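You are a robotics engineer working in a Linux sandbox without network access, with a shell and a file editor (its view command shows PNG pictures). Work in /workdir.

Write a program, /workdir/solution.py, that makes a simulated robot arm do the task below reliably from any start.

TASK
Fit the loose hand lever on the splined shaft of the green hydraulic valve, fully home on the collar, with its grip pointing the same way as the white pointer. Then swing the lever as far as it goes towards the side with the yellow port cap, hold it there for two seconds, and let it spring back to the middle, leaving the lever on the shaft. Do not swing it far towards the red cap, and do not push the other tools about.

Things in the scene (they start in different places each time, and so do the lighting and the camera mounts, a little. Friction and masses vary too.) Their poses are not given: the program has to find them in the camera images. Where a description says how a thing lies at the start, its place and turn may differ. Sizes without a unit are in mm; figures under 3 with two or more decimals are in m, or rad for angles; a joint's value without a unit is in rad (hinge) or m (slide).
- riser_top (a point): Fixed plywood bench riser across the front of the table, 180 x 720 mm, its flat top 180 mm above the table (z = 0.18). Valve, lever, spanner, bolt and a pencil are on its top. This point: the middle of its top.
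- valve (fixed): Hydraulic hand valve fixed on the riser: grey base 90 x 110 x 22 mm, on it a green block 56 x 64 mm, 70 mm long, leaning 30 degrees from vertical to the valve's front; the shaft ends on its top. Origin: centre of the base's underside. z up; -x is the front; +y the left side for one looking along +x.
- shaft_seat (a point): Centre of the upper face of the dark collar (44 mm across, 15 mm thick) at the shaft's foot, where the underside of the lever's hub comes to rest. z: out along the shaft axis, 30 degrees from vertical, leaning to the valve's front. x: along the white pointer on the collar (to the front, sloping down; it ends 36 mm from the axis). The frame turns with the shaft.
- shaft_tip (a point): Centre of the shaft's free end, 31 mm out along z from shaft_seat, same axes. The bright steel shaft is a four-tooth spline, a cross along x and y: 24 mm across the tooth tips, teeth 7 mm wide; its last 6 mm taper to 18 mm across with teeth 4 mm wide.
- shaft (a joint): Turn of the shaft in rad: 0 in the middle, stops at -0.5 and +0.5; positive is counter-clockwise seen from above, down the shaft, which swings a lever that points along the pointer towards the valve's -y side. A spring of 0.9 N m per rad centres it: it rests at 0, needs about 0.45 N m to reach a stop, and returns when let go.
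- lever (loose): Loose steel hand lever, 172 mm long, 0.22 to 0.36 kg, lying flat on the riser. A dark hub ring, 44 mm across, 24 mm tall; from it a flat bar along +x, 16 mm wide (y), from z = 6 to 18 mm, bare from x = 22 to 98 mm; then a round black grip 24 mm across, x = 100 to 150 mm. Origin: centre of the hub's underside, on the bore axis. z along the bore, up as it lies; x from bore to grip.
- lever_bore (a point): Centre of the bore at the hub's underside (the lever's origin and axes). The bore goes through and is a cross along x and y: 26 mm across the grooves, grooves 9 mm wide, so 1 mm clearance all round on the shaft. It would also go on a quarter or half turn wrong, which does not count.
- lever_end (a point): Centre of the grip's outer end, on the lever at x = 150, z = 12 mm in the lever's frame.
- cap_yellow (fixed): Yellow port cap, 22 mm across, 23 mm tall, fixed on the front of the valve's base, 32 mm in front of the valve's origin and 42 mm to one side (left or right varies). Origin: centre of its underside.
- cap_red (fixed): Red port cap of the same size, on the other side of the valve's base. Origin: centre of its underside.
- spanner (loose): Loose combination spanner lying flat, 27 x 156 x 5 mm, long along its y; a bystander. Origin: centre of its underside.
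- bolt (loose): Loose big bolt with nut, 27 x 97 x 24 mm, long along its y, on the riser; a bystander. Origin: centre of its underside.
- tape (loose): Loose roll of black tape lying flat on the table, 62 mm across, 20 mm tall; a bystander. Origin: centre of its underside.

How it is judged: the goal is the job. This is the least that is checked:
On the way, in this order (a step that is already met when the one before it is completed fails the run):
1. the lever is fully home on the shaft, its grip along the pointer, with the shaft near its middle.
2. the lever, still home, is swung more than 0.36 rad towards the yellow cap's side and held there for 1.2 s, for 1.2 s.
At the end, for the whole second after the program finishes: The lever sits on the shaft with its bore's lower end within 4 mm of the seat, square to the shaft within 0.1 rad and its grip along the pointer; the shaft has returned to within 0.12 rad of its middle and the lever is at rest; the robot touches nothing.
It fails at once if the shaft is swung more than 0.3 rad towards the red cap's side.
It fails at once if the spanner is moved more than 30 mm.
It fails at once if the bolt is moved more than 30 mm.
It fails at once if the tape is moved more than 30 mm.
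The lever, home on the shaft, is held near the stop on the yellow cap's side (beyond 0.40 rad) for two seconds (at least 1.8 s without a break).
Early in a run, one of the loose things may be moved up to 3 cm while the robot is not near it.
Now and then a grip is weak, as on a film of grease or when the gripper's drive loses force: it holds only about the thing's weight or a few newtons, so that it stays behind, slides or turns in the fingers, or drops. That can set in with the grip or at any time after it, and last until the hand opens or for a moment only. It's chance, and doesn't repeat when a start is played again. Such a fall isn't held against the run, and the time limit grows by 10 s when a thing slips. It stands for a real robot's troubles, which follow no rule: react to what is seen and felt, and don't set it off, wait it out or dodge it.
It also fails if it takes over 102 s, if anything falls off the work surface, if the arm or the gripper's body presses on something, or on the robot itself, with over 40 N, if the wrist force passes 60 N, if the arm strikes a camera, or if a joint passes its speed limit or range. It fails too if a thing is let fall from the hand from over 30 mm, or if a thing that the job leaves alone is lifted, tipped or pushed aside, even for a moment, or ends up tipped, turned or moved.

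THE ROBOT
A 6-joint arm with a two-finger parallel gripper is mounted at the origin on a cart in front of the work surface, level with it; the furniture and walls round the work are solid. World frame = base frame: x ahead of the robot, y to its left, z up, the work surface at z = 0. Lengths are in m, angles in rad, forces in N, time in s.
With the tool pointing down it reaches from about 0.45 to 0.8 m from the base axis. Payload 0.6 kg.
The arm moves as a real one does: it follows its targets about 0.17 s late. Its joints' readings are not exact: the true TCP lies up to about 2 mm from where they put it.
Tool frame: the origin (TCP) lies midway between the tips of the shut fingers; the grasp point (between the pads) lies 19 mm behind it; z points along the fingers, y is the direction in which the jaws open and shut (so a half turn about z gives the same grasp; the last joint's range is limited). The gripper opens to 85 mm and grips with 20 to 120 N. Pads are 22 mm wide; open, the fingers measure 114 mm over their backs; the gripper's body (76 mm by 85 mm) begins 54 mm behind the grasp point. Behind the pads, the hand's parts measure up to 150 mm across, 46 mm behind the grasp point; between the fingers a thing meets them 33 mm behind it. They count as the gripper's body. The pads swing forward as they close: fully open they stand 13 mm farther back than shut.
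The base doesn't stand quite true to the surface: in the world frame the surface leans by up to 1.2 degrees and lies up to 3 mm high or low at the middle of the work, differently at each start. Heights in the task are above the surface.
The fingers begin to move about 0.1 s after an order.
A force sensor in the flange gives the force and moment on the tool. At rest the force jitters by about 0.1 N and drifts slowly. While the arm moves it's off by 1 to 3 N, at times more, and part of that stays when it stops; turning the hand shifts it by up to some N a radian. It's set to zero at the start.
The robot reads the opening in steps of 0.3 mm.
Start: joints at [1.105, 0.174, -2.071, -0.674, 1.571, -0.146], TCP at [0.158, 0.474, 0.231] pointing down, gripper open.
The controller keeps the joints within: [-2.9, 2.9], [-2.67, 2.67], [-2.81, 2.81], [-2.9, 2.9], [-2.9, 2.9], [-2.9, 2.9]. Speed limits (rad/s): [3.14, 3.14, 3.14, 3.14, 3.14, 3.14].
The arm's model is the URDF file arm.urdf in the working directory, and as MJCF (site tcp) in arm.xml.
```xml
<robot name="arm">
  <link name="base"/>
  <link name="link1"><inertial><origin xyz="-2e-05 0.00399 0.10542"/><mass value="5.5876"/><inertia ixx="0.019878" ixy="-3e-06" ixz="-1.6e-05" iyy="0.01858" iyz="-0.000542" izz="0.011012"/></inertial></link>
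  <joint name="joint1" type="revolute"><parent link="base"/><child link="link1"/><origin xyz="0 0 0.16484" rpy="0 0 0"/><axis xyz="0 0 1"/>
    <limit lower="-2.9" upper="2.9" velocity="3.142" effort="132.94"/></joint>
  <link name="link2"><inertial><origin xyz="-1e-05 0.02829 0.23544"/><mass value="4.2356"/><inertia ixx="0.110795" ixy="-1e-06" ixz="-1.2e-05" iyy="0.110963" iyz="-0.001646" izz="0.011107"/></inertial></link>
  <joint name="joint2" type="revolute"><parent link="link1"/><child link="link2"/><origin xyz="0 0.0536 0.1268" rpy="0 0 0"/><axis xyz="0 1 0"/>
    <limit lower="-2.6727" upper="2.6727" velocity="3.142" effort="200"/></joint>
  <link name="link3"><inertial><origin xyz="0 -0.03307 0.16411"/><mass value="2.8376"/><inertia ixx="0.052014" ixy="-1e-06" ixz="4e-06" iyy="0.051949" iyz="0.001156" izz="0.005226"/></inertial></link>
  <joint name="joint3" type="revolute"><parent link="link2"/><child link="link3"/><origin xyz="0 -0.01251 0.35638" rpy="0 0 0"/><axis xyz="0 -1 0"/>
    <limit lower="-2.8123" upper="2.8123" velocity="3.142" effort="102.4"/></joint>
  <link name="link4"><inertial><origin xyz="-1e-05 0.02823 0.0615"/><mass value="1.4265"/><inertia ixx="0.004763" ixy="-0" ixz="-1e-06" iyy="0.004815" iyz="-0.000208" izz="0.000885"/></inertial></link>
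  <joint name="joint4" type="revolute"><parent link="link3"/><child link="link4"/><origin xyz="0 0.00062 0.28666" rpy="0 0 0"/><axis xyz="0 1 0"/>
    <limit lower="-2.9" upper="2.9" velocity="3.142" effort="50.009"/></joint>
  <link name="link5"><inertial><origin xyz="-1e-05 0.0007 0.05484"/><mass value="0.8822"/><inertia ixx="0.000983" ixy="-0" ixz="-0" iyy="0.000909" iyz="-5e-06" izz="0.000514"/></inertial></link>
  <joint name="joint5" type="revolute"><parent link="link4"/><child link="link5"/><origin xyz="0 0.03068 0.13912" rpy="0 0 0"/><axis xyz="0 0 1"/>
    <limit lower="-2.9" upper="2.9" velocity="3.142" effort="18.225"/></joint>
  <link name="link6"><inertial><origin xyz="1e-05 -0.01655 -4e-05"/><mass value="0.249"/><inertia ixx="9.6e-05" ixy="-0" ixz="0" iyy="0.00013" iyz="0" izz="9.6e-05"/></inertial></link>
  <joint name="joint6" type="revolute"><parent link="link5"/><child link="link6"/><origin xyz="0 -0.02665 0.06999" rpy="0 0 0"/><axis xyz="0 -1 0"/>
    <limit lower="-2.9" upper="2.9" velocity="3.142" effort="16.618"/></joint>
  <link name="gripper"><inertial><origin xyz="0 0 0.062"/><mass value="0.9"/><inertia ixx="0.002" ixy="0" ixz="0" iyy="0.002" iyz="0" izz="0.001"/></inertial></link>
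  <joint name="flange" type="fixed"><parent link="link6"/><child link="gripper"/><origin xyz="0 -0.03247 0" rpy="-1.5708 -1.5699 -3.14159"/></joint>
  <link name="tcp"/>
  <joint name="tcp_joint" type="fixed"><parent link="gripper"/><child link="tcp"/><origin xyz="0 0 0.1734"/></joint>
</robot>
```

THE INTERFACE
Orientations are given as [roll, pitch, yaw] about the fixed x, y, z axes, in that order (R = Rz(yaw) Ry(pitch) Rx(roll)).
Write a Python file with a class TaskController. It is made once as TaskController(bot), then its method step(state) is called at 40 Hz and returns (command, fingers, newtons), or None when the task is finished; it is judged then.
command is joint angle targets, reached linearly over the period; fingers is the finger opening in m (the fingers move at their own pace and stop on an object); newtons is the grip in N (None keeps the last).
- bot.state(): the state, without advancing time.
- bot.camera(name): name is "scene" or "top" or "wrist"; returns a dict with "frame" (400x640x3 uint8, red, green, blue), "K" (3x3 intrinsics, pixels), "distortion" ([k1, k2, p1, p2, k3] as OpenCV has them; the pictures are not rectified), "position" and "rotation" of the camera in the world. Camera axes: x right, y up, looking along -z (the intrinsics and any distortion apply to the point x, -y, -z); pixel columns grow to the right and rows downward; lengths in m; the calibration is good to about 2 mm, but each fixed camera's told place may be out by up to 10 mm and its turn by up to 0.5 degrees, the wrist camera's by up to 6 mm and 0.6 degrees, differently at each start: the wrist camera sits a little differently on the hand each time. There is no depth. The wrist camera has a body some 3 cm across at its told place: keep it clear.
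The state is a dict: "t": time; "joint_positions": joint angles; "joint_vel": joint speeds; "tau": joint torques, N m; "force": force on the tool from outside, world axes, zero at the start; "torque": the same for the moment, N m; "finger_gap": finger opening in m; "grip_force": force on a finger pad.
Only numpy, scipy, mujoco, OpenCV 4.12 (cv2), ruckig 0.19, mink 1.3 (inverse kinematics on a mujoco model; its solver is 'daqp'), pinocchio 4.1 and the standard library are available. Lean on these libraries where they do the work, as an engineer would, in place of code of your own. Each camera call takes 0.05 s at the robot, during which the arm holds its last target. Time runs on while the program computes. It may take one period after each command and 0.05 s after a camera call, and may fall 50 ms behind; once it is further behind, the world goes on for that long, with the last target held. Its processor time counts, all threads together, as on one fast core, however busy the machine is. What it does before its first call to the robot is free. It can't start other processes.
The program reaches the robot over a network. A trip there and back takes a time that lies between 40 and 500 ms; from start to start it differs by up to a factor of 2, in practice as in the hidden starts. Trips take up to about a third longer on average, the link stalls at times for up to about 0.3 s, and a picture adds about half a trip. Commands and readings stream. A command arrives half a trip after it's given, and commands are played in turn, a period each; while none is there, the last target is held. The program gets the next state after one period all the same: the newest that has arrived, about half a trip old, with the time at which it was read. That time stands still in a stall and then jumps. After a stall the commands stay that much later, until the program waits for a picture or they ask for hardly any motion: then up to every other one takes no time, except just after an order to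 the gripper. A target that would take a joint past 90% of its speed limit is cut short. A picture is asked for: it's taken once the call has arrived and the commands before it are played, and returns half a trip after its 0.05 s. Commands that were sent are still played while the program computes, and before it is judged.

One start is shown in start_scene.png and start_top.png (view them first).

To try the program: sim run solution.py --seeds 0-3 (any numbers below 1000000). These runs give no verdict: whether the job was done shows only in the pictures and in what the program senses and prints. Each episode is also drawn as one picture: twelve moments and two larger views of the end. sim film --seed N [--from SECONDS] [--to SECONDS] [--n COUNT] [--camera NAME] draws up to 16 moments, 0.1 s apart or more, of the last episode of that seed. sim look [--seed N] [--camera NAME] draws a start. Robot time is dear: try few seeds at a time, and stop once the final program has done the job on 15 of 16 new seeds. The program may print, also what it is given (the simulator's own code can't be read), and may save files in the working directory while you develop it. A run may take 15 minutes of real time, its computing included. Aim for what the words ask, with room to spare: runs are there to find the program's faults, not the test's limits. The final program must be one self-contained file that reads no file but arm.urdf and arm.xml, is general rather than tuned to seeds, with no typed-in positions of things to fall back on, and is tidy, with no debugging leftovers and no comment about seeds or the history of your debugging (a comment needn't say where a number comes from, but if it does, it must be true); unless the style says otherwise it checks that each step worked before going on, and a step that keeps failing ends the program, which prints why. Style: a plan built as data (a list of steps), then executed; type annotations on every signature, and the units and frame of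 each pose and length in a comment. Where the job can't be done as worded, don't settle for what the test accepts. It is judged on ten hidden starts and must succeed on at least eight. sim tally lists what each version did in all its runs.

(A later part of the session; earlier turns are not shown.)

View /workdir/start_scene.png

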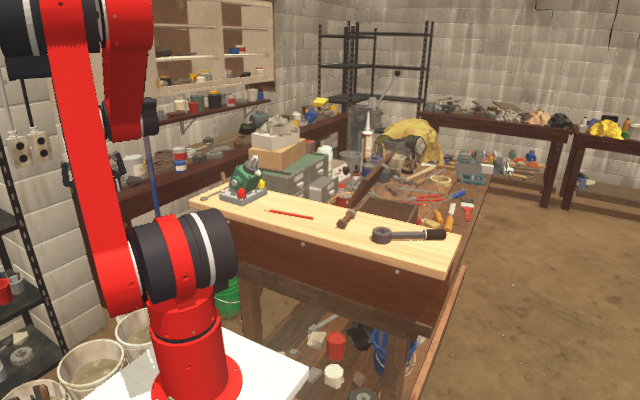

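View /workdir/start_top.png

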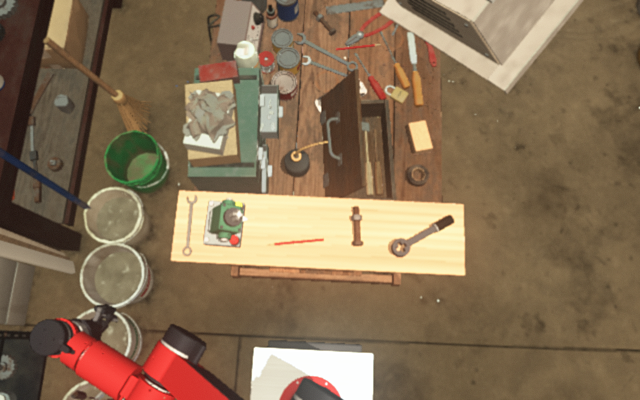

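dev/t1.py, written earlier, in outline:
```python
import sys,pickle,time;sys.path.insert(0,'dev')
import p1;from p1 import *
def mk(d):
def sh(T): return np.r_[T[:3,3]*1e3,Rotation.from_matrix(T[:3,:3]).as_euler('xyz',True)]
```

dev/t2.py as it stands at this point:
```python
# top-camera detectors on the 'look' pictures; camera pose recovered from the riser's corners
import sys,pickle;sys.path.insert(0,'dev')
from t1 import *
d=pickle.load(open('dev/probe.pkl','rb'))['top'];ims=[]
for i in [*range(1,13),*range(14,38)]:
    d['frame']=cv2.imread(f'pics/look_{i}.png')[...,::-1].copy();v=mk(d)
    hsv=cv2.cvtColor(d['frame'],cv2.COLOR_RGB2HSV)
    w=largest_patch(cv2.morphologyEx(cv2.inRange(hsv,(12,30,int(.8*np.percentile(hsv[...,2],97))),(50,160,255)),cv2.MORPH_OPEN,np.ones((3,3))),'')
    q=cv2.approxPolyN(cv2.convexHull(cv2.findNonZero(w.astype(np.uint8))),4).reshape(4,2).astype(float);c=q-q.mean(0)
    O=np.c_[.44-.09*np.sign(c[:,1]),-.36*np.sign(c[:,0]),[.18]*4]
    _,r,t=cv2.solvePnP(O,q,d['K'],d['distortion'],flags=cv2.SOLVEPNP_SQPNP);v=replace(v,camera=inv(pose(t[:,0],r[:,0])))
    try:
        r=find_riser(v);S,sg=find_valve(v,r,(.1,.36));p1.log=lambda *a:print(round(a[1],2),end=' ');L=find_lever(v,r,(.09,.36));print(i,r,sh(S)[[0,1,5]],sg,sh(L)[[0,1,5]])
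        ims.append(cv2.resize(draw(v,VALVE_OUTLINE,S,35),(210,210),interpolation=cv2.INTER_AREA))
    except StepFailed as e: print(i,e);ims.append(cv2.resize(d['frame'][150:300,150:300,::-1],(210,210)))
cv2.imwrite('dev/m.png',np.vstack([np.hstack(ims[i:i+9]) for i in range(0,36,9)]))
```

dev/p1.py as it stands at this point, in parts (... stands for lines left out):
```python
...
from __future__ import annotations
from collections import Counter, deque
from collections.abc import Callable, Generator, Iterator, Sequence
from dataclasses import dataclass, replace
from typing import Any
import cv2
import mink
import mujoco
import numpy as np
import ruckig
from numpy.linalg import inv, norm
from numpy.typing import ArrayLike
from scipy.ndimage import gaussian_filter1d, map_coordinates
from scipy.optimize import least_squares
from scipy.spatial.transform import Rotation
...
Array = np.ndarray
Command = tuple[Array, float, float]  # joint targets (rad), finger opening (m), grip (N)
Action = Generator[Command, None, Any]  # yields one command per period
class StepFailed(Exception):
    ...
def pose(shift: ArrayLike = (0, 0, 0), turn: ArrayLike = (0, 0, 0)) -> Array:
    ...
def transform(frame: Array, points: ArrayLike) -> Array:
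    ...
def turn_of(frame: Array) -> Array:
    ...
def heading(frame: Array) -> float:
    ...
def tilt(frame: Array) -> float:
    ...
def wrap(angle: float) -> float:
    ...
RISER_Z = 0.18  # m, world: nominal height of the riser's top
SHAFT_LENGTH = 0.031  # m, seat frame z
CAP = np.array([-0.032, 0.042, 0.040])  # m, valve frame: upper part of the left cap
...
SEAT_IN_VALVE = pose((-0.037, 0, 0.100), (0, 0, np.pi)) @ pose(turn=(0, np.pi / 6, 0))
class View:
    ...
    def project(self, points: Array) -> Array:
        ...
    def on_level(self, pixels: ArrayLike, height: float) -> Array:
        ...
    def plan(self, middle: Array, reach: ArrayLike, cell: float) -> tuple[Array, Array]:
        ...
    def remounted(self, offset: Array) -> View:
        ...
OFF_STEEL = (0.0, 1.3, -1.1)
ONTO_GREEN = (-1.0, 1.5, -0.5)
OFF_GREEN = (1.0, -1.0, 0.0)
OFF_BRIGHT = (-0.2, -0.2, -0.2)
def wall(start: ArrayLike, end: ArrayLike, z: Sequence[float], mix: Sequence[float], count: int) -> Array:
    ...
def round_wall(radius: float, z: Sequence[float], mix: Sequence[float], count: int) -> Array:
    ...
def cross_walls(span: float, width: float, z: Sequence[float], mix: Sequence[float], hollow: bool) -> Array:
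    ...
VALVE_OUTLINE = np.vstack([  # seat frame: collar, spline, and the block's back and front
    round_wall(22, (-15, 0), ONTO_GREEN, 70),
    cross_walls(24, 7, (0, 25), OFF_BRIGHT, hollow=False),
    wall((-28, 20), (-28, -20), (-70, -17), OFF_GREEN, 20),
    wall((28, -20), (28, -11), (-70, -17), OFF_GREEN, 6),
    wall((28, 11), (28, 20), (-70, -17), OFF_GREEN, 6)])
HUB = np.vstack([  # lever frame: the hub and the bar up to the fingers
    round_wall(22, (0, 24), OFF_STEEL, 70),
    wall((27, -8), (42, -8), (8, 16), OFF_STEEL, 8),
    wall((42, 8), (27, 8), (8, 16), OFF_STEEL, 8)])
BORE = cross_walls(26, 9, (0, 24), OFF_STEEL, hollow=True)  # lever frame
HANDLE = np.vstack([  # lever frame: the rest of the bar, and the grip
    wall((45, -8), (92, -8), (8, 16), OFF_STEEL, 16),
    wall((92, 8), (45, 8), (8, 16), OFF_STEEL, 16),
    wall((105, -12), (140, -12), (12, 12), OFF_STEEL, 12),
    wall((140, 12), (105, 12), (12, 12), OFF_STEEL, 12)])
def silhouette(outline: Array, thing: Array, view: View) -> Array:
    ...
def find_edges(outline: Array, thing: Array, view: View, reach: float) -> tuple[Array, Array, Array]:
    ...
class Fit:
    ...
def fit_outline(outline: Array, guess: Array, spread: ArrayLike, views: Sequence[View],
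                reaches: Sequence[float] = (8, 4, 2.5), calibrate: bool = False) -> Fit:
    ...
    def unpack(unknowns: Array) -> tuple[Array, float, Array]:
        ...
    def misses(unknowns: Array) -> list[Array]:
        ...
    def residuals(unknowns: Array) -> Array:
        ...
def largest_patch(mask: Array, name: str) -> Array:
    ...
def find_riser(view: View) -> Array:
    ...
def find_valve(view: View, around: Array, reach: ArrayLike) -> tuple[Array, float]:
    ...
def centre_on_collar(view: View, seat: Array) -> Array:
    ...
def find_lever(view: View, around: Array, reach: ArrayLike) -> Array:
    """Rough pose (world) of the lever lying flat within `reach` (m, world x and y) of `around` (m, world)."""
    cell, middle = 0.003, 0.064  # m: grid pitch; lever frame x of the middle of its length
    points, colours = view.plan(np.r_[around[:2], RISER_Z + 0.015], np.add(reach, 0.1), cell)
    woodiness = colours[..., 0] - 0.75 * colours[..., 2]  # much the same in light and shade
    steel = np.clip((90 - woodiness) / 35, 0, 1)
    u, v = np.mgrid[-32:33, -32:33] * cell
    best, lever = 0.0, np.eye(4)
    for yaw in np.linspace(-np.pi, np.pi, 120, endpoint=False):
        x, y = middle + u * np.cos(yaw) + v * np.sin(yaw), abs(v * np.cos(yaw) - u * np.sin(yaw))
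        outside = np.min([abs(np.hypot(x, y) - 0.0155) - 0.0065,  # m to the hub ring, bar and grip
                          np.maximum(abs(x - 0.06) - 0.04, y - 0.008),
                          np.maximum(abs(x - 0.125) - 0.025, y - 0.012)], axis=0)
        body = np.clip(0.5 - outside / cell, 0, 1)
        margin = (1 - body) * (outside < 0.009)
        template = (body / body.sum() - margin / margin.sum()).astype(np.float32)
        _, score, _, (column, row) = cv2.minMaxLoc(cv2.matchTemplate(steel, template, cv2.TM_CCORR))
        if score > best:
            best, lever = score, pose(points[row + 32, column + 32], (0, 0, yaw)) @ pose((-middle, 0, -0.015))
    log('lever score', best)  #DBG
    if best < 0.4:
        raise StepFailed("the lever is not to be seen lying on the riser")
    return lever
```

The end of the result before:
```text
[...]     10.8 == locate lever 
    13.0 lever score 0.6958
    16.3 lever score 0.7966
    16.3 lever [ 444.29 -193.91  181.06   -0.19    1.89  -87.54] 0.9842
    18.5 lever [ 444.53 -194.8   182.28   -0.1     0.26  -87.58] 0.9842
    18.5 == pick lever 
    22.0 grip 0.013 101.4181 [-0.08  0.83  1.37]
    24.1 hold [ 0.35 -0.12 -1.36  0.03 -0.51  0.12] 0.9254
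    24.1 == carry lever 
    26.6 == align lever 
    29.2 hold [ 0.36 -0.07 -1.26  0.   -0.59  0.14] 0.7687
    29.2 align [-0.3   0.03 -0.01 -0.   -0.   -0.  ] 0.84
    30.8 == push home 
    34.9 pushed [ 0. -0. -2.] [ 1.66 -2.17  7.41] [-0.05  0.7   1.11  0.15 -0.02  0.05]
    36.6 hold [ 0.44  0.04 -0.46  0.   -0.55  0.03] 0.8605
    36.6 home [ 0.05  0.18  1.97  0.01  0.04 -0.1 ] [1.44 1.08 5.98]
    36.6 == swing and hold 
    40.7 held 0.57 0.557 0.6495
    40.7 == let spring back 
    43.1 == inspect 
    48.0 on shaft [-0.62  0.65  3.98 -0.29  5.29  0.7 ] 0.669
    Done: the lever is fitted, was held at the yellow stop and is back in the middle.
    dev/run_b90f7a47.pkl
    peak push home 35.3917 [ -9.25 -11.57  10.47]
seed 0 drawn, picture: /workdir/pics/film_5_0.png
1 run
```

```bash
cd /workdir; cat > dev/show.py <<'E'
import sys,pickle;sys.path.insert(0,'dev')
from t1 import *
S,T,L=pickle.load(open(sys.argv[1],'rb'))
ims=[cv2.putText(s[2]['frame'][:,80:560,::-1].copy(),'%.1f'%s[0],(5,25),0,.8,(255,0,255),2) for s in S[1:]]
while len(ims)%4: ims.append(ims[0]*0)
cv2.imwrite('dev/m.png',np.vstack([np.hstack(ims[i:i+4]) for i in range(0,len(ims),4)]))
if len(sys.argv)>2:
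  for n,st,tg,tool,seat,held in T[::int(sys.argv[4])]:
    if float(sys.argv[2])<st['t']<float(sys.argv[3]):
        M=(st['torque']+np.cross(transform(tool,(0,0,-.1734))-seat[:3,3],st['force']))@seat[:3,:3]
        print('%.2f'%st['t'],n[:5],sh(inv(seat)@tg@held)[[0,1,2,5]],sh(inv(seat)@tool@held)[[0,1,2,5]],(st['force']@seat[:3,:3]).round(1),M,'%.1f %.0f'%(st['finger_gap']*1e3,st['grip_force']))
E
python3 dev/show.py dev/run_b90f7a47.pkl 30.5 44 6
```

View /workdir/dev/m.png

View /workdir/pics/film_5_0.png

```text
30.55 align [ 0.  0. 37. -0.] [ 1.48 -0.03 37.2   0.  ] [ 1.4 -0.3  0.7] [ 0.01 -0.47 -0.04] 13.0 101
30.68 align [ 0.  0. 37. -0.] [ 0.46  0.05 37.11 -0.01] [ 0.6 -0.6  0.8] [ 0.08 -0.63 -0.05] 13.0 101
30.83 push  [ 0.   0.  36.7 -0. ] [ 0.18  0.04 37.04 -0.02] [ 0.4 -0.3  0.5] [ 0.02 -0.66 -0.02] 13.0 101
30.98 push  [ 0.   0.  34.9 -0. ] [ 0.08  0.04 37.03 -0.01] [ 0.9 -0.8  1. ] [ 0.12 -0.58 -0.07] 13.0 101
31.15 push  [ 0.   0.  33.1 -0. ] [ 0.03  0.02 37.01 -0.01] [ 0.7 -0.5  1. ] [ 0.05 -0.64 -0.04] 13.0 101
31.27 push  [ 0.   0.  31.3 -0. ] [-0.37  0.47 36.99  0.04] [ 0.7 -0.3 -0. ] [ 0.01 -0.57 -0.02] 13.0 101
31.44 push  [ 0.   0.  29.5 -0. ] [-0.19  0.29 35.03  0.02] [ 0.6 -0.5  0.9] [ 0.06 -0.66 -0.03] 13.0 101
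31.59 push  [ 0.   0.  27.7 -0. ] [-0.12  0.16 33.12  0.01] [ 0.4 -0.7  0.7] [ 0.09 -0.68 -0.05] 13.0 101
31.74 push  [ 0.   0.  25.9 -0. ] [-0.05  0.08 31.23  0.  ] [ 0.2 -0.6  0.7] [ 0.08 -0.72 -0.06] 13.0 101
31.82 push  [ 0.   0.  24.1 -0. ] [-0.05  0.07 30.33  0.  ] [ 0.1 -0.2  1. ] [-0.03 -0.74 -0.02] 13.0 101
32.04 push  [ 0.  -0.  22.3 -0. ] [-0.01  0.03 27.65  0.  ] [ 0.1 -0.3  0.3] [ 0.   -0.7  -0.03] 13.0 101
32.19 push  [ 0.   0.  20.5 -0. ] [ 0.03 -0.01 26.66 -0.  ] [ 0.4 -0.6  0.8] [ 0.09 -0.68 -0.04] 13.0 101
32.34 push  [ 0.  -0.  18.7 -0. ] [ 0.    0.08 25.6   0.  ] [ 0.7 -0.6  0.7] [ 0.03 -0.63 -0.04] 13.0 101
32.48 push  [ 0.   0.  16.9 -0. ] [-0.01  0.03 23.97 -0.  ] [ 0.4 -0.8  0.7] [ 0.09 -0.72 -0.05] 13.0 101
32.65 push  [ 0.  -0.  15.1 -0. ] [-0.01  0.03 21.98  0.  ] [ 1.  -0.2  1.3] [-0.02 -0.63 -0.01] 13.0 101
32.79 push  [ 0.  -0.  13.3 -0. ] [-0.03  0.03 20.29  0.  ] [ 0.5 -1.   1.6] [ 0.14 -0.72 -0.08] 13.0 101
32.94 push  [ 0.  -0.  11.5 -0. ] [-0.03  0.03 18.5   0.  ] [ 0.6 -1.1  0.8] [ 0.14 -0.66 -0.08] 13.0 101
33.05 push  [ 0.   0.   9.7 -0. ] [-0.04  0.03 17.21  0.  ] [ 0.  -0.5  1. ] [ 0.05 -0.77 -0.04] 13.0 101
33.23 push  [ 0.   0.   7.9 -0. ] [-0.03  0.03 15.1   0.  ] [ 0.3 -0.1  0.6] [-0.05 -0.71 -0.  ] 13.0 101
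33.38 push  [ 0.   0.   6.1 -0. ] [-0.02  0.04 13.2  -0.  ] [ 0.2 -0.5  0.4] [ 0.04 -0.69 -0.04] 13.0 101
33.54 push  [ 0.   0.   4.3 -0. ] [-0.02  0.04 11.3  -0.  ] [ 0.5 -0.9  0.6] [ 0.11 -0.67 -0.08] 13.0 101
33.69 push  [ 0.   0.   2.7 -0. ] [-0.01  0.04  9.5  -0.  ] [ 0.3 -0.7  0.2] [ 0.09 -0.68 -0.06] 13.0 101
33.82 push  [ 0.   0.   2.1 -0. ] [-0.02  0.04  8.   -0.  ] [0.2 0.1 1. ] [-0.06 -0.72 -0.01] 13.0 101
33.95 push  [ 0.   0.   1.5 -0. ] [-0.02  0.04  6.4  -0.  ] [ 0.5 -0.5  1.2] [ 0.06 -0.7  -0.04] 13.0 101
34.14 push  [ 0.   0.   0.9 -0. ] [-0.02  0.04  4.1  -0.  ] [ 0.6 -0.2  1. ] [ 0.   -0.66 -0.04] 13.0 101
34.28 push  [ 0.   0.   0.3 -0. ] [ 0.04 -0.01  2.8  -0.  ] [ 0.2 -0.7  1. ] [ 0.07 -0.75 -0.04] 13.0 101
34.44 push  [ 0.  -0.  -0.3 -0. ] [-0.03  0.04  2.11  0.  ] [ 0.7 -0.2  0.9] [-0.01 -0.65 -0.03] 13.0 101
34.60 push  [ 0.   0.  -0.9 -0. ] [-0.12  0.19  1.65  0.02] [ 0.5 -0.7  2.2] [ 0.01 -0.75 -0.04] 13.0 101
34.74 push  [ 0.  -0.  -1.5 -0. ] [-0.09  0.47  1.39  0.03] [ 1.  -1.6  5. ] [-0.02 -0.93 -0.07] 13.0 101
34.88 push  [ 0.   -0.   -1.98 -0.  ] [-0.05  0.7   1.11  0.05] [ 2.1 -2.5  8. ] [-0.02 -1.05 -0.08] 13.0 102
35.04 push  [ 0.   -0.    0.97 -0.  ] [-0.02  1.06  0.85  0.08] [ 3.6 -3.4 10.4] [-0.09 -1.04 -0.07] 13.0 102
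35.19 push  [ 0.   -0.    1.11 -0.  ] [0.01 1.4  0.64 0.1 ] [ 5.1 -4.  12.5] [-0.13 -1.02 -0.07] 13.0 102
35.33 push  [ 0.   -0.    1.11 -0.  ] [0.04 1.67 0.44 0.13] [ 6.  -5.4 15.2] [-0.1  -1.12 -0.11] 13.0 103
35.50 push  [ 0.   -0.    1.11 -0.  ] [0.04 1.58 0.48 0.08] [ 5.  -2.9 14.2] [-0.06 -1.04 -0.05] 13.0 103
35.64 push  [ 0.   -0.    1.11 -0.  ] [-0.05  1.04  1.13  0.01] [2.1 1.4 6.9] [-0.03 -0.85  0.02] 13.0 102
35.76 push  [ 0.   -0.    1.11 -0.  ] [-0.05  0.68  1.18  0.01] [1.7 1.3 6.3] [ 0.02 -0.83 -0.02] 13.0 102
35.94 push  [ 0.   -0.    1.11 -0.  ] [-0.05  0.3   1.18  0.  ] [2.2 0.9 6.7] [ 0.11 -0.77 -0.04] 13.0 102
36.08 push  [ 0.   -0.    1.11 -0.  ] [-0.05  0.17  1.18  0.  ] [1.6 1.  7.1] [ 0.09 -0.89 -0.03] 13.0 102
36.65 swing [0.09 0.12 1.91 0.89] [ 0.04  0.17  1.98 -0.1 ] [1.8 0.9 6.5] [ 0.08 -0.81 -0.04] 13.0 102
36.81 swing [0.09 0.12 1.91 3.9 ] [ 0.04  0.17  1.97 -0.1 ] [1.9 1.  6.9] [ 0.05 -0.81 -0.03] 13.0 102
36.95 swing [0.08 0.13 1.91 6.91] [ 0.06 -0.    1.98  0.07] [1.  1.3 6.6] [ 0.02 -0.94 -0.02] 13.0 102
37.10 swing [0.07 0.13 1.91 9.92] [ 0.18 -0.35  1.95  1.71] [ 2.7 -0.5  7.6] [-0.02 -0.88 -0.1 ] 13.0 102
37.24 swing [ 0.07  0.14  1.91 12.93] [ 0.31 -0.27  1.83  4.03] [ 3.8 -2.9  8.4] [ 0.17 -0.81 -0.18] 13.0 102
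37.40 swing [ 0.06  0.14  1.91 15.93] [ 0.52 -0.12  1.82  6.9 ] [ 3.7 -1.9  8.2] [ 0.11 -0.94 -0.18] 13.0 102
37.55 swing [ 0.05  0.14  1.91 18.94] [0.77 0.1  1.85 9.74] [ 5.3 -1.3  7.7] [ 0.19 -0.75 -0.23] 13.0 102
37.68 swing [ 0.04  0.14  1.91 21.95] [ 0.82  0.15  1.86 12.37] [ 4.7 -2.7  8.4] [ 0.37 -0.9  -0.33] 13.0 102
37.85 swing [ 0.04  0.15  1.91 24.96] [ 0.84  0.2   1.92 15.67] [ 4.2 -3.7  8.9] [ 0.43 -0.89 -0.41] 13.0 102
38.00 swing [ 0.03  0.15  1.91 27.97] [ 0.85  0.22  1.96 18.66] [ 3.4 -4.1  8.2] [ 0.37 -0.91 -0.43] 13.0 102
38.12 swing [ 0.02  0.15  1.91 29.21] [ 0.86  0.21  1.95 21.15] [ 4.5 -4.6  9.7] [ 0.48 -0.84 -0.49] 13.0 102
38.28 swing [ 0.02  0.15  1.91 29.52] [ 0.88  0.2   1.95 24.31] [ 4.3 -5.5  8.4] [ 0.54 -0.82 -0.57] 13.0 102
38.42 swing [ 0.02  0.15  1.91 29.78] [ 0.88  0.22  1.95 27.07] [ 4.7 -5.8 10.3] [ 0.55 -0.91 -0.59] 13.0 102
38.60 swing [ 0.02  0.15  1.91 30.01] [ 0.88  0.24  1.95 28.76] [ 5.1 -6.8  9.6] [ 0.67 -0.8  -0.65] 13.0 102
38.74 swing [ 0.02  0.15  1.91 30.2 ] [ 0.89  0.21  1.95 29.27] [ 4.8 -6.6  9.6] [ 0.66 -0.84 -0.64] 13.0 102
38.91 swing [ 0.02  0.15  1.91 30.4 ] [ 0.9   0.21  1.95 29.62] [ 5.2 -6.1  9.7] [ 0.59 -0.77 -0.64] 13.0 102
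39.02 swing [ 0.02  0.15  1.91 30.62] [ 0.9   0.21  1.95 29.8 ] [ 4.6 -6.   9.6] [ 0.58 -0.86 -0.62] 13.0 102
39.20 swing [ 0.02  0.15  1.91 30.8 ] [ 0.9   0.21  1.95 30.05] [ 4.8 -6.8  9.4] [ 0.7  -0.81 -0.68] 13.0 102
39.33 swing [ 0.02  0.15  1.91 30.98] [ 0.9   0.21  1.95 30.23] [ 4.5 -6.8  9.8] [ 0.71 -0.9  -0.68] 13.0 102
39.51 swing [ 0.02  0.15  1.91 31.17] [ 0.9   0.21  1.95 30.47] [ 5.  -6.5  9.5] [ 0.67 -0.8  -0.68] 13.0 102
39.65 swing [ 0.02  0.15  1.91 31.35] [ 0.9   0.21  1.95 30.65] [ 4.8 -6.8  9.7] [ 0.71 -0.84 -0.67] 13.0 102
39.78 swing [ 0.02  0.15  1.91 31.54] [ 0.9   0.21  1.95 30.8 ] [ 5.  -6.6  9.9] [ 0.69 -0.8  -0.67] 13.0 102
39.94 swing [ 0.02  0.15  1.91 31.73] [ 0.91  0.21  1.95 31.  ] [ 4.7 -6.4  9.5] [ 0.63 -0.84 -0.65] 13.0 102
40.11 swing [ 0.02  0.15  1.91 31.89] [ 0.91  0.21  1.95 31.2 ] [ 4.8 -6.7  9.8] [ 0.68 -0.84 -0.68] 13.0 102
40.22 swing [ 0.02  0.15  1.91 32.06] [ 0.91  0.21  1.95 31.34] [ 4.9 -6.8  9.8] [ 0.69 -0.82 -0.68] 13.0 102
40.39 swing [ 0.02  0.15  1.91 32.23] [ 0.92  0.21  1.95 31.55] [ 5.  -6.8  9.9] [ 0.7  -0.82 -0.67] 13.0 102
40.52 swing [ 0.02  0.15  1.91 32.38] [ 0.92  0.2   1.94 31.7 ] [ 4.8 -6.7  9.9] [ 0.67 -0.83 -0.67] 13.0 102
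40.68 swing [ 0.02  0.15  1.91 32.55] [ 0.92  0.2   1.95 31.89] [ 5.2 -6.4 10.5] [ 0.62 -0.8  -0.67] 13.0 102
40.85 let s [ 0.02  0.15  1.91 32.55] [ 0.92  0.2   1.94 32.07] [ 4.8 -7.2  9.7] [ 0.74 -0.83 -0.71] 13.0 102
41.00 let s [ 0.02  0.15  1.91 32.55] [ 0.92  0.2   1.95 32.23] [ 5.  -7.3  9.9] [ 0.75 -0.8  -0.72] 13.0 102
41.16 let s [ 0.02  0.15  1.91 32.55] [ 1.04 -0.51  1.24 32.37] [ 3.3 -7.6  7.6] [ 0.61 -0.97 -0.54] 17.5 3
41.30 let s [ 0.02  0.15  1.91 32.55] [ 0.71 -1.05  0.87 32.42] [ 2.7 -8.2  5.9] [ 0.54 -0.77 -0.56] 24.0 3
41.44 let s [ 0.02  0.15  1.91 32.55] [ 0.06 -1.31  0.82 32.46] [ 0.5 -8.3  4.1] [ 0.49 -0.68 -0.52] 30.8 2
41.58 let s [ 0.02  0.15  1.91 32.55] [-0.42 -1.46  0.81 32.5 ] [-0.4 -6.8  2. ] [ 0.44 -0.36 -0.41] 37.3 1
41.73 let s [ 0.02  0.15  1.91 32.55] [-0.36 -0.91  1.13 32.54] [-0.8 -7.8  1.1] [ 0.54 -0.32 -0.47] 43.8 1
41.90 let s [ 0.02  0.15  1.91 32.55] [-0.16 -0.41  1.41 32.58] [-0.4 -6.4  1.3] [ 0.49 -0.36 -0.39] 52.1 1
42.06 let s [ 0.02  0.15  1.91 32.55] [ 0.06  0.09  1.74 32.59] [ 0.2 -4.8  1.3] [ 0.51 -0.4  -0.29] 59.8 1
42.17 let s [ 0.02  0.15  1.91 32.55] [ 0.08  0.33  1.93 32.57] [ 0.2 -4.8  1.2] [ 0.43 -0.38 -0.32] 64.8 1
42.33 let s [ 0.02  0.15  1.91 32.55] [ 0.07  0.63  2.16 32.57] [ 0.5 -4.4  2.1] [ 0.49 -0.41 -0.28] 71.9 1
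42.49 let s [ 0.02  0.15  1.91 32.55] [ 0.03  1.06  2.52 32.6 ] [ 0.4 -3.7  3. ] [ 0.57 -0.52 -0.21] 79.9 0
42.64 let s [ 0.02  0.15  1.91 32.55] [ 0.02  1.22  2.64 32.59] [ 0.9 -3.7  2.8] [ 0.59 -0.43 -0.23] 85.0 0
42.78 let s [ 0.02  0.15  1.91 32.55] [ 0.03  1.23  2.64 32.59] [ 0.3 -3.4  2.8] [ 0.54 -0.54 -0.19] 85.0 0
42.95 let s [ 0.02  0.15  1.91 32.55] [ 0.03  1.23  2.64 32.59] [ 0.1 -3.4  3.2] [ 0.55 -0.6  -0.18] 85.0 0
43.08 let s [ 0.02  0.15  1.91 32.55] [ 0.03  1.23  2.64 32.59] [ 0.6 -3.5  2.9] [ 0.58 -0.48 -0.21] 85.0 0
43.26 inspe [ 0.03  0.17  3.26 32.55] [ 0.03  1.23  2.64 32.59] [ 0.4 -3.6  2.9] [ 0.61 -0.51 -0.21] 85.0 0
43.40 inspe [ 0.12  0.28 10.83 32.55] [ 0.04  1.23  2.63 32.59] [ 0.6 -3.1  3.2] [ 0.51 -0.5  -0.19] 85.0 0
43.55 inspe [ 0.23  0.39 22.6  32.55] [ 0.03  1.25  2.78 32.58] [ 0.6 -3.7  2.5] [ 0.58 -0.46 -0.21] 85.0 0
43.70 inspe [ 0.32  0.41 34.19 32.55] [ 0.44  0.62  4.99 32.52] [ 0.4 -3.6  2.2] [ 0.57 -0.48 -0.2 ] 85.0 0
43.84 inspe [ 0.35  0.38 40.97 32.55] [ 0.29  0.59 12.65 32.55] [ 0.5 -4.1  2.6] [ 0.71 -0.47 -0.23] 85.0 0
```

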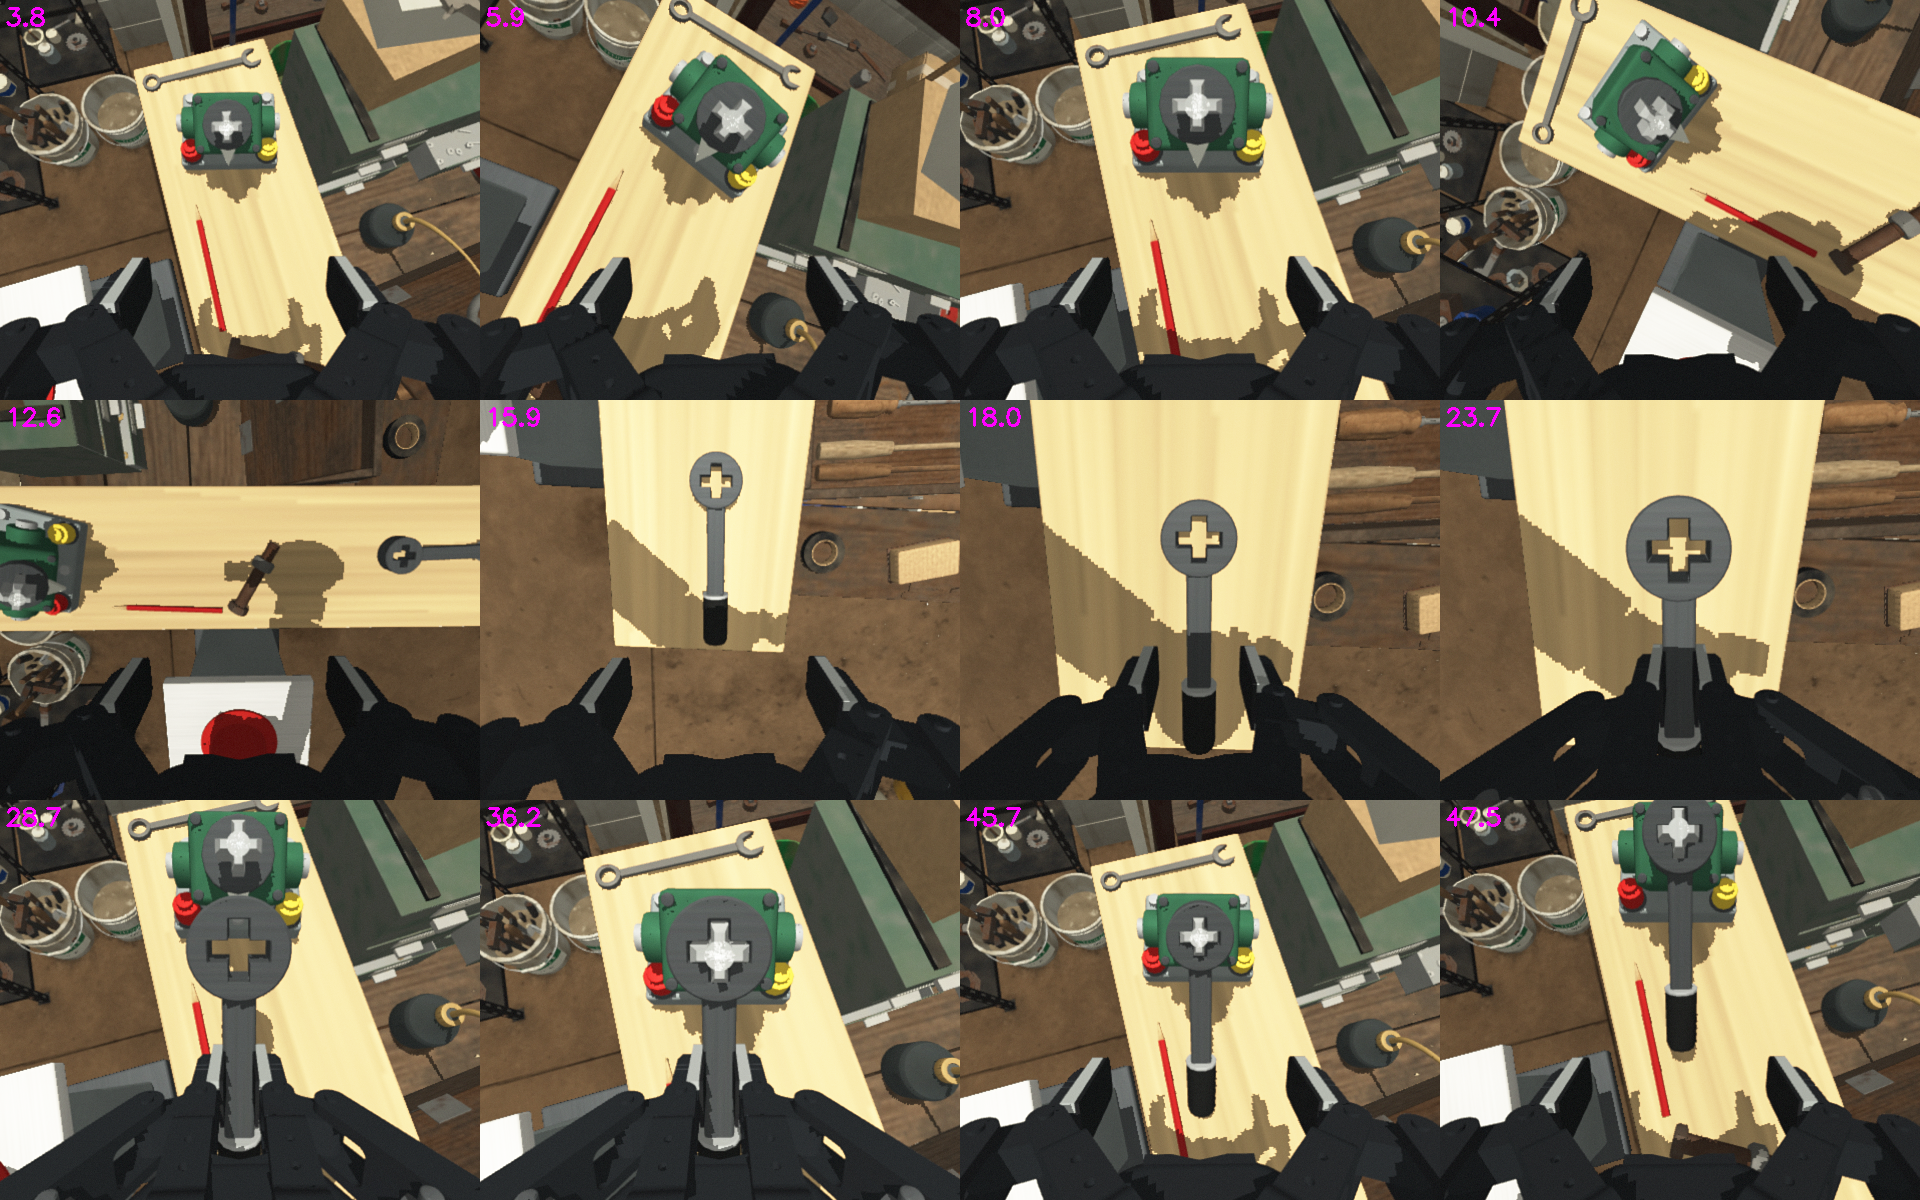

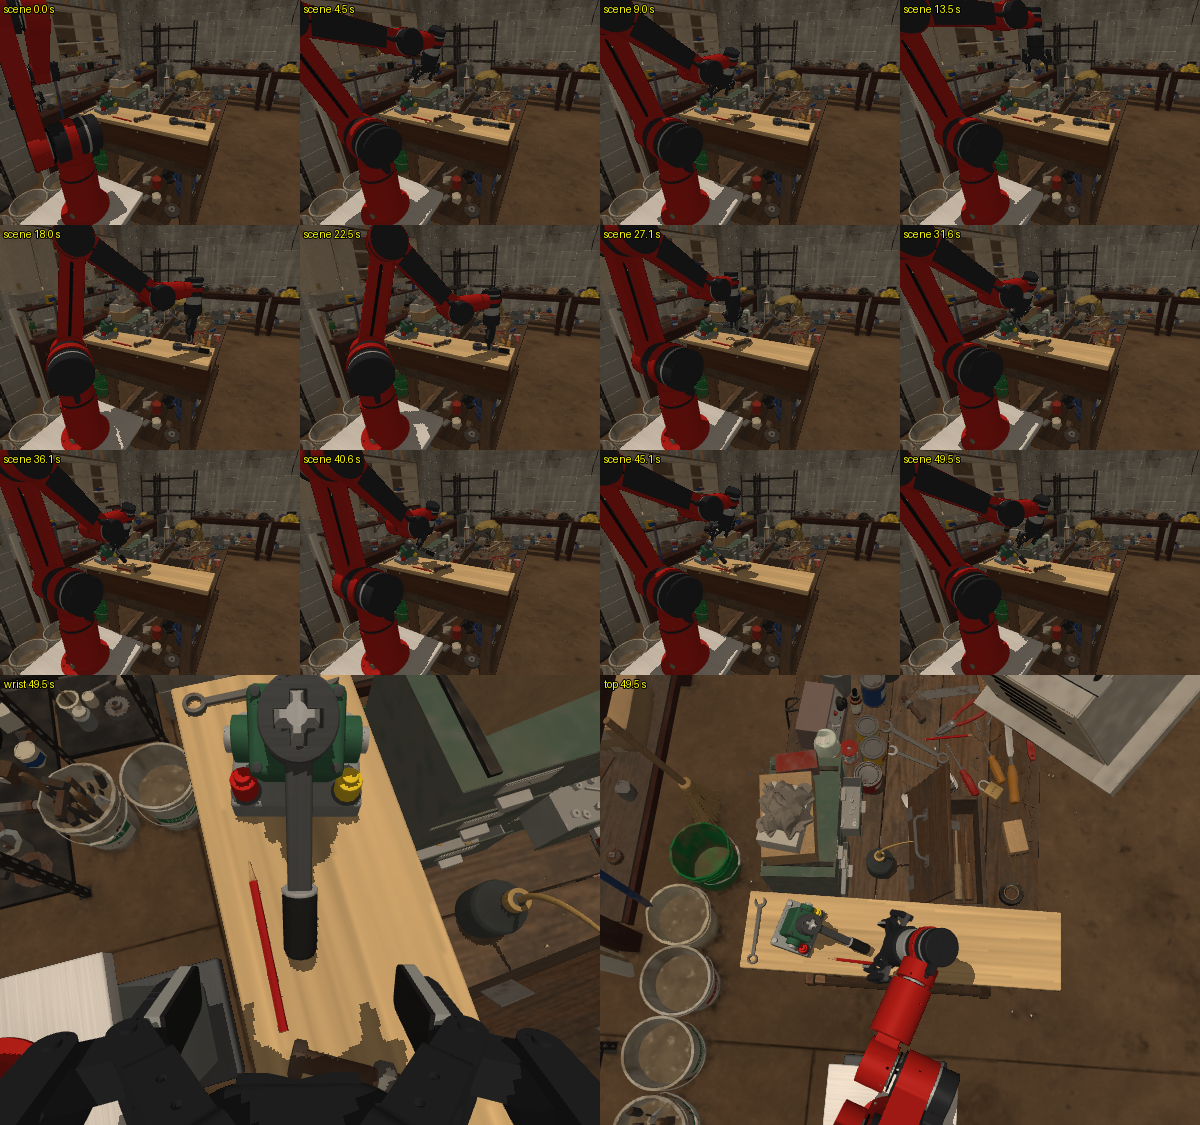

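```bash
cd /workdir; for s in $(seq 36 71); do sim look --seed $s --camera top >/dev/null; done
python3 - <<'E'
s=open('dev/t2.py').read()
s=s.replace("range(14,38)","range(14,74)")
s=s[:s.index("    try:")]+'''    seed=i-1 if i<13 else i-2
    r=find_riser(v);S,sg=find_valve(v,r,(.1,.36));sc=[];p1.log=lambda *a:sc.append(a[1]);L=find_lever(v,r,(.09,.36))
    P,C=v.plan(r+(0,0,.015),(.08,.34),.002);R,G,B=cv2.split(C)
    l=transform(inv(L),P);m=(R<185)&(G<150)&(R<1.7*G)&~((abs(l[...,1])<.028)&(l[...,0]>-.028)&(l[...,0]<.156))&(norm((P-(S@inv(SEAT_IN_VALVE))[:3,3])[...,:2],axis=2)>.105)&(P[...,1]<.15)
    b=P[largest_patch(m,'')];d_=norm((b-S[:3,3])[:,:2],axis=1)
    im=cv2.resize(d['frame'][...,::-1],None,fx=3,fy=3,interpolation=cv2.INTER_CUBIC)
    for a in np.linspace(0,sg*.62,14):
        p=transform(S@pose(turn=(0,0,a))@pose(turn=(0,.09,0)),(.15,0,.002));cv2.circle(im,tuple((v.project(p)[0]*3+1).astype(int)),2,(255,0,255) if p[2]<.204 else (255,100,0),-1)
    c=(v.project(S[:3,3])[0]*3).astype(int);ims.append((d_.min(),seed,sc[0],cv2.putText(im[c[1]-130:c[1]+170,c[0]-100:c[0]+380].copy(),str(seed),(5,290),0,1,(255,0,255),2)))
ims.sort(key=lambda x:x[0]);print([(x[1],round(x[0]*1e3)) for x in ims],min(x[2] for x in ims));ims=[x[3] for x in ims]
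cv2.imwrite('dev/m.png',np.vstack([np.hstack(ims[i:i+4]) for i in range(0,16,4)]))
'''
open('dev/t3.py','w').write(s)
E
python3 dev/t3.py
```

View /workdir/dev/m.png

```text
Traceback (most recent call last):
  File "/workdir/dev/t3.py", line 13, in <module>
    r=find_riser(v);S,sg=find_valve(v,r,(.1,.36));sc=[];p1.log=lambda *a:sc.append(a[1]);L=find_lever(v,r,(.09,.36))
                                                                                           ~~~~~~~~~~^^^^^^^^^^^^^^^
  File "/workdir/dev/p1.py", line 307, in find_lever
    raise StepFailed("the lever is not to be seen lying on the riser")
p1.StepFailed: the lever is not to be seen lying on the riser
```

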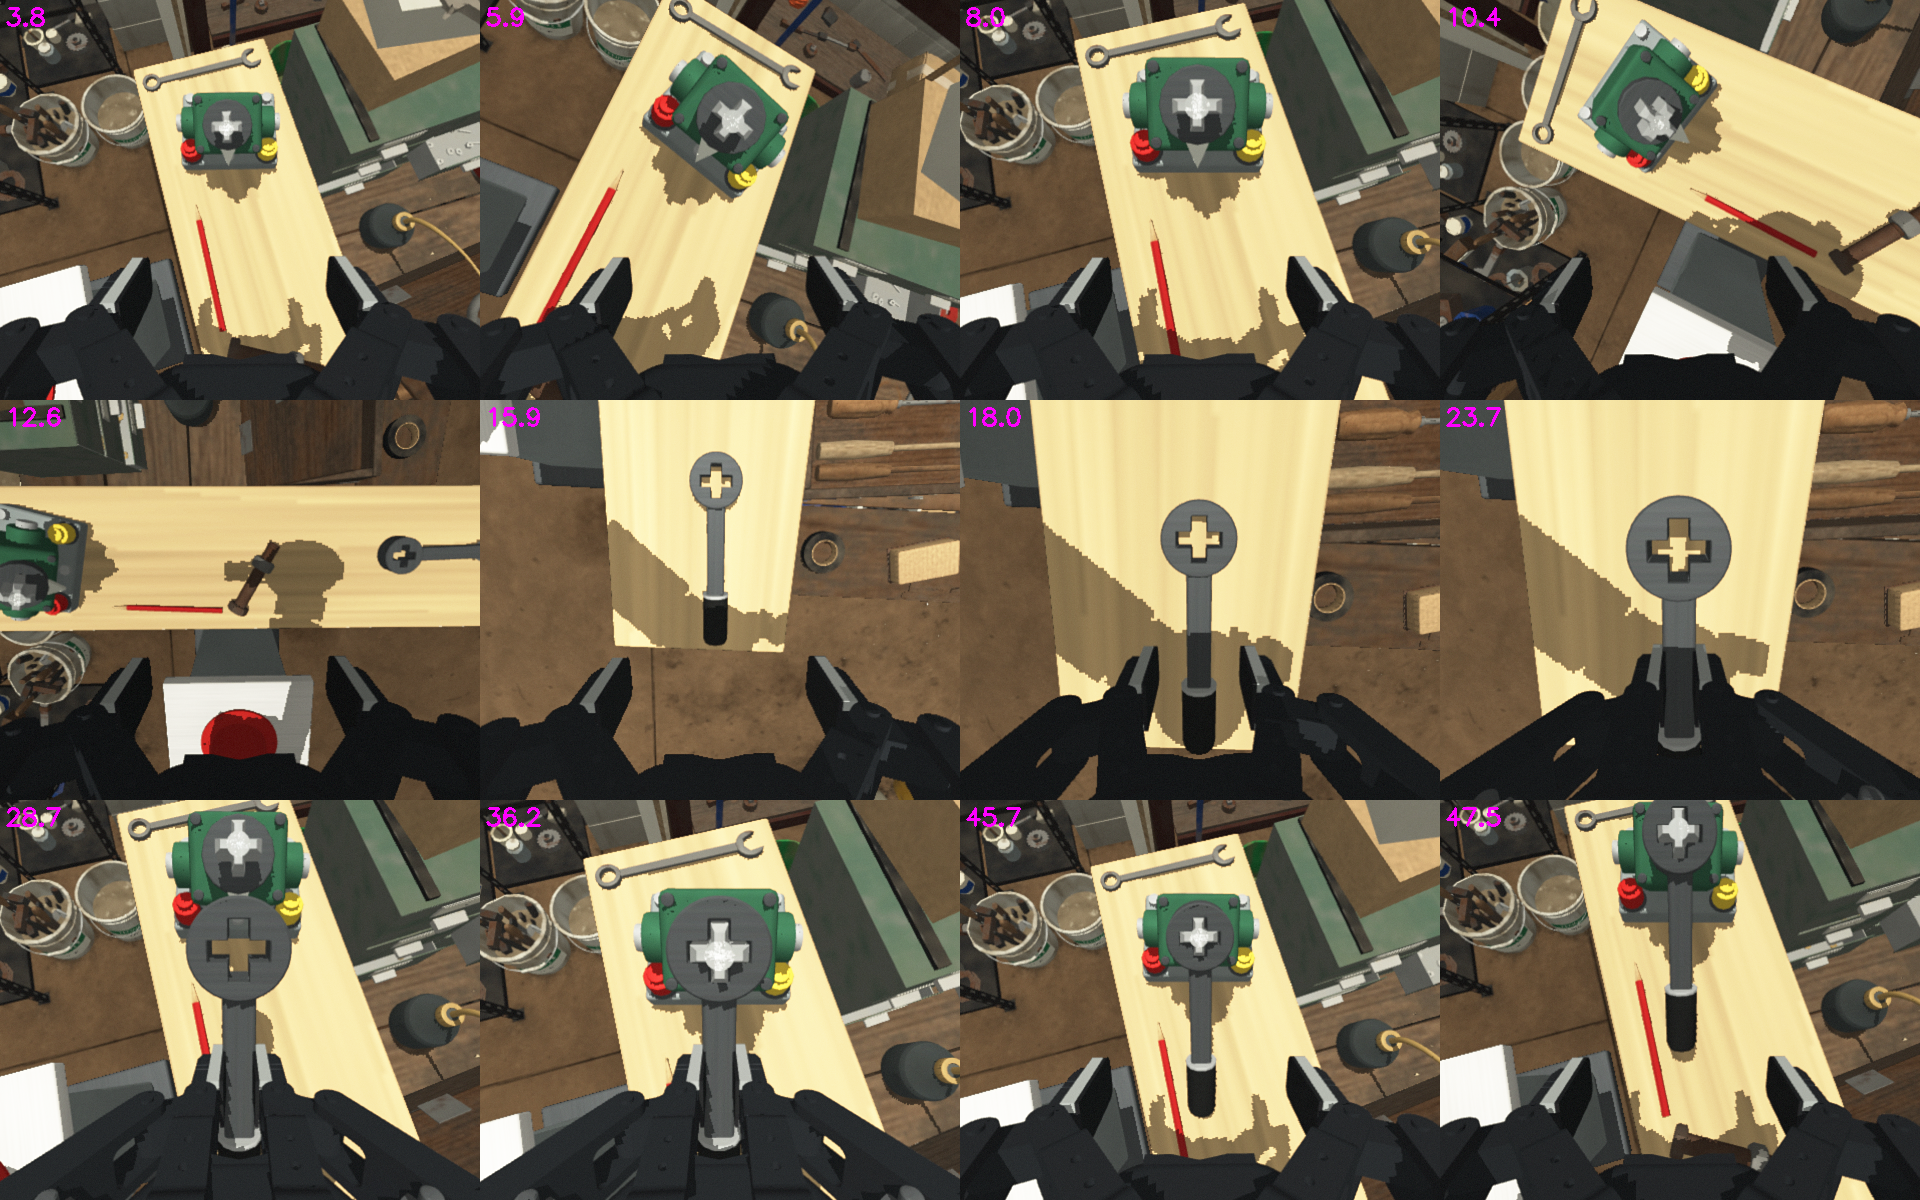

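```bash
cd /workdir; python3 - <<'E'
s=open('dev/p1.py').read()
s=s.replace("    steel = np.clip((90 - woodiness) / 35, 0, 1)\n","""    searched = np.all(abs(points[..., :2] - around[:2]) < reach, axis=2) & colours.any(axis=2)
    darkest, wood = np.percentile(woodiness[searched], (1, 50))
    steel = np.clip(2.5 * (wood - woodiness) / (wood - darkest + 1) - 0.5, 0, 1).astype(np.float32)
""")
open('dev/p1.py','w').write(s)
s=open('dev/t3.py').read()
s=s.replace("ims=[x[3] for x in ims]","w=sorted(ims,key=lambda x:x[2])[:4];print([x[1:3] for x in w]);ims=[x[3] for x in ims[:12]+w]")
open('dev/t3.py','w').write(s)
E
python3 dev/t3.py && cp dev/m.png dev/m2.png
```

View /workdir/dev/m2.png

```text
Traceback (most recent call last):
  File "/workdir/dev/t3.py", line 13, in <module>
    r=find_riser(v);S,sg=find_valve(v,r,(.1,.36));sc=[];p1.log=lambda *a:sc.append(a[1]);L=find_lever(v,r,(.09,.36))
                                                                                           ~~~~~~~~~~^^^^^^^^^^^^^^^
  File "/workdir/dev/p1.py", line 309, in find_lever
    raise StepFailed("the lever is not to be seen lying on the riser")
p1.StepFailed: the lever is not to be seen lying on the riser
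```

```text
The path /workdir/dev/m2.png does not exist. Please provide a valid path.
```

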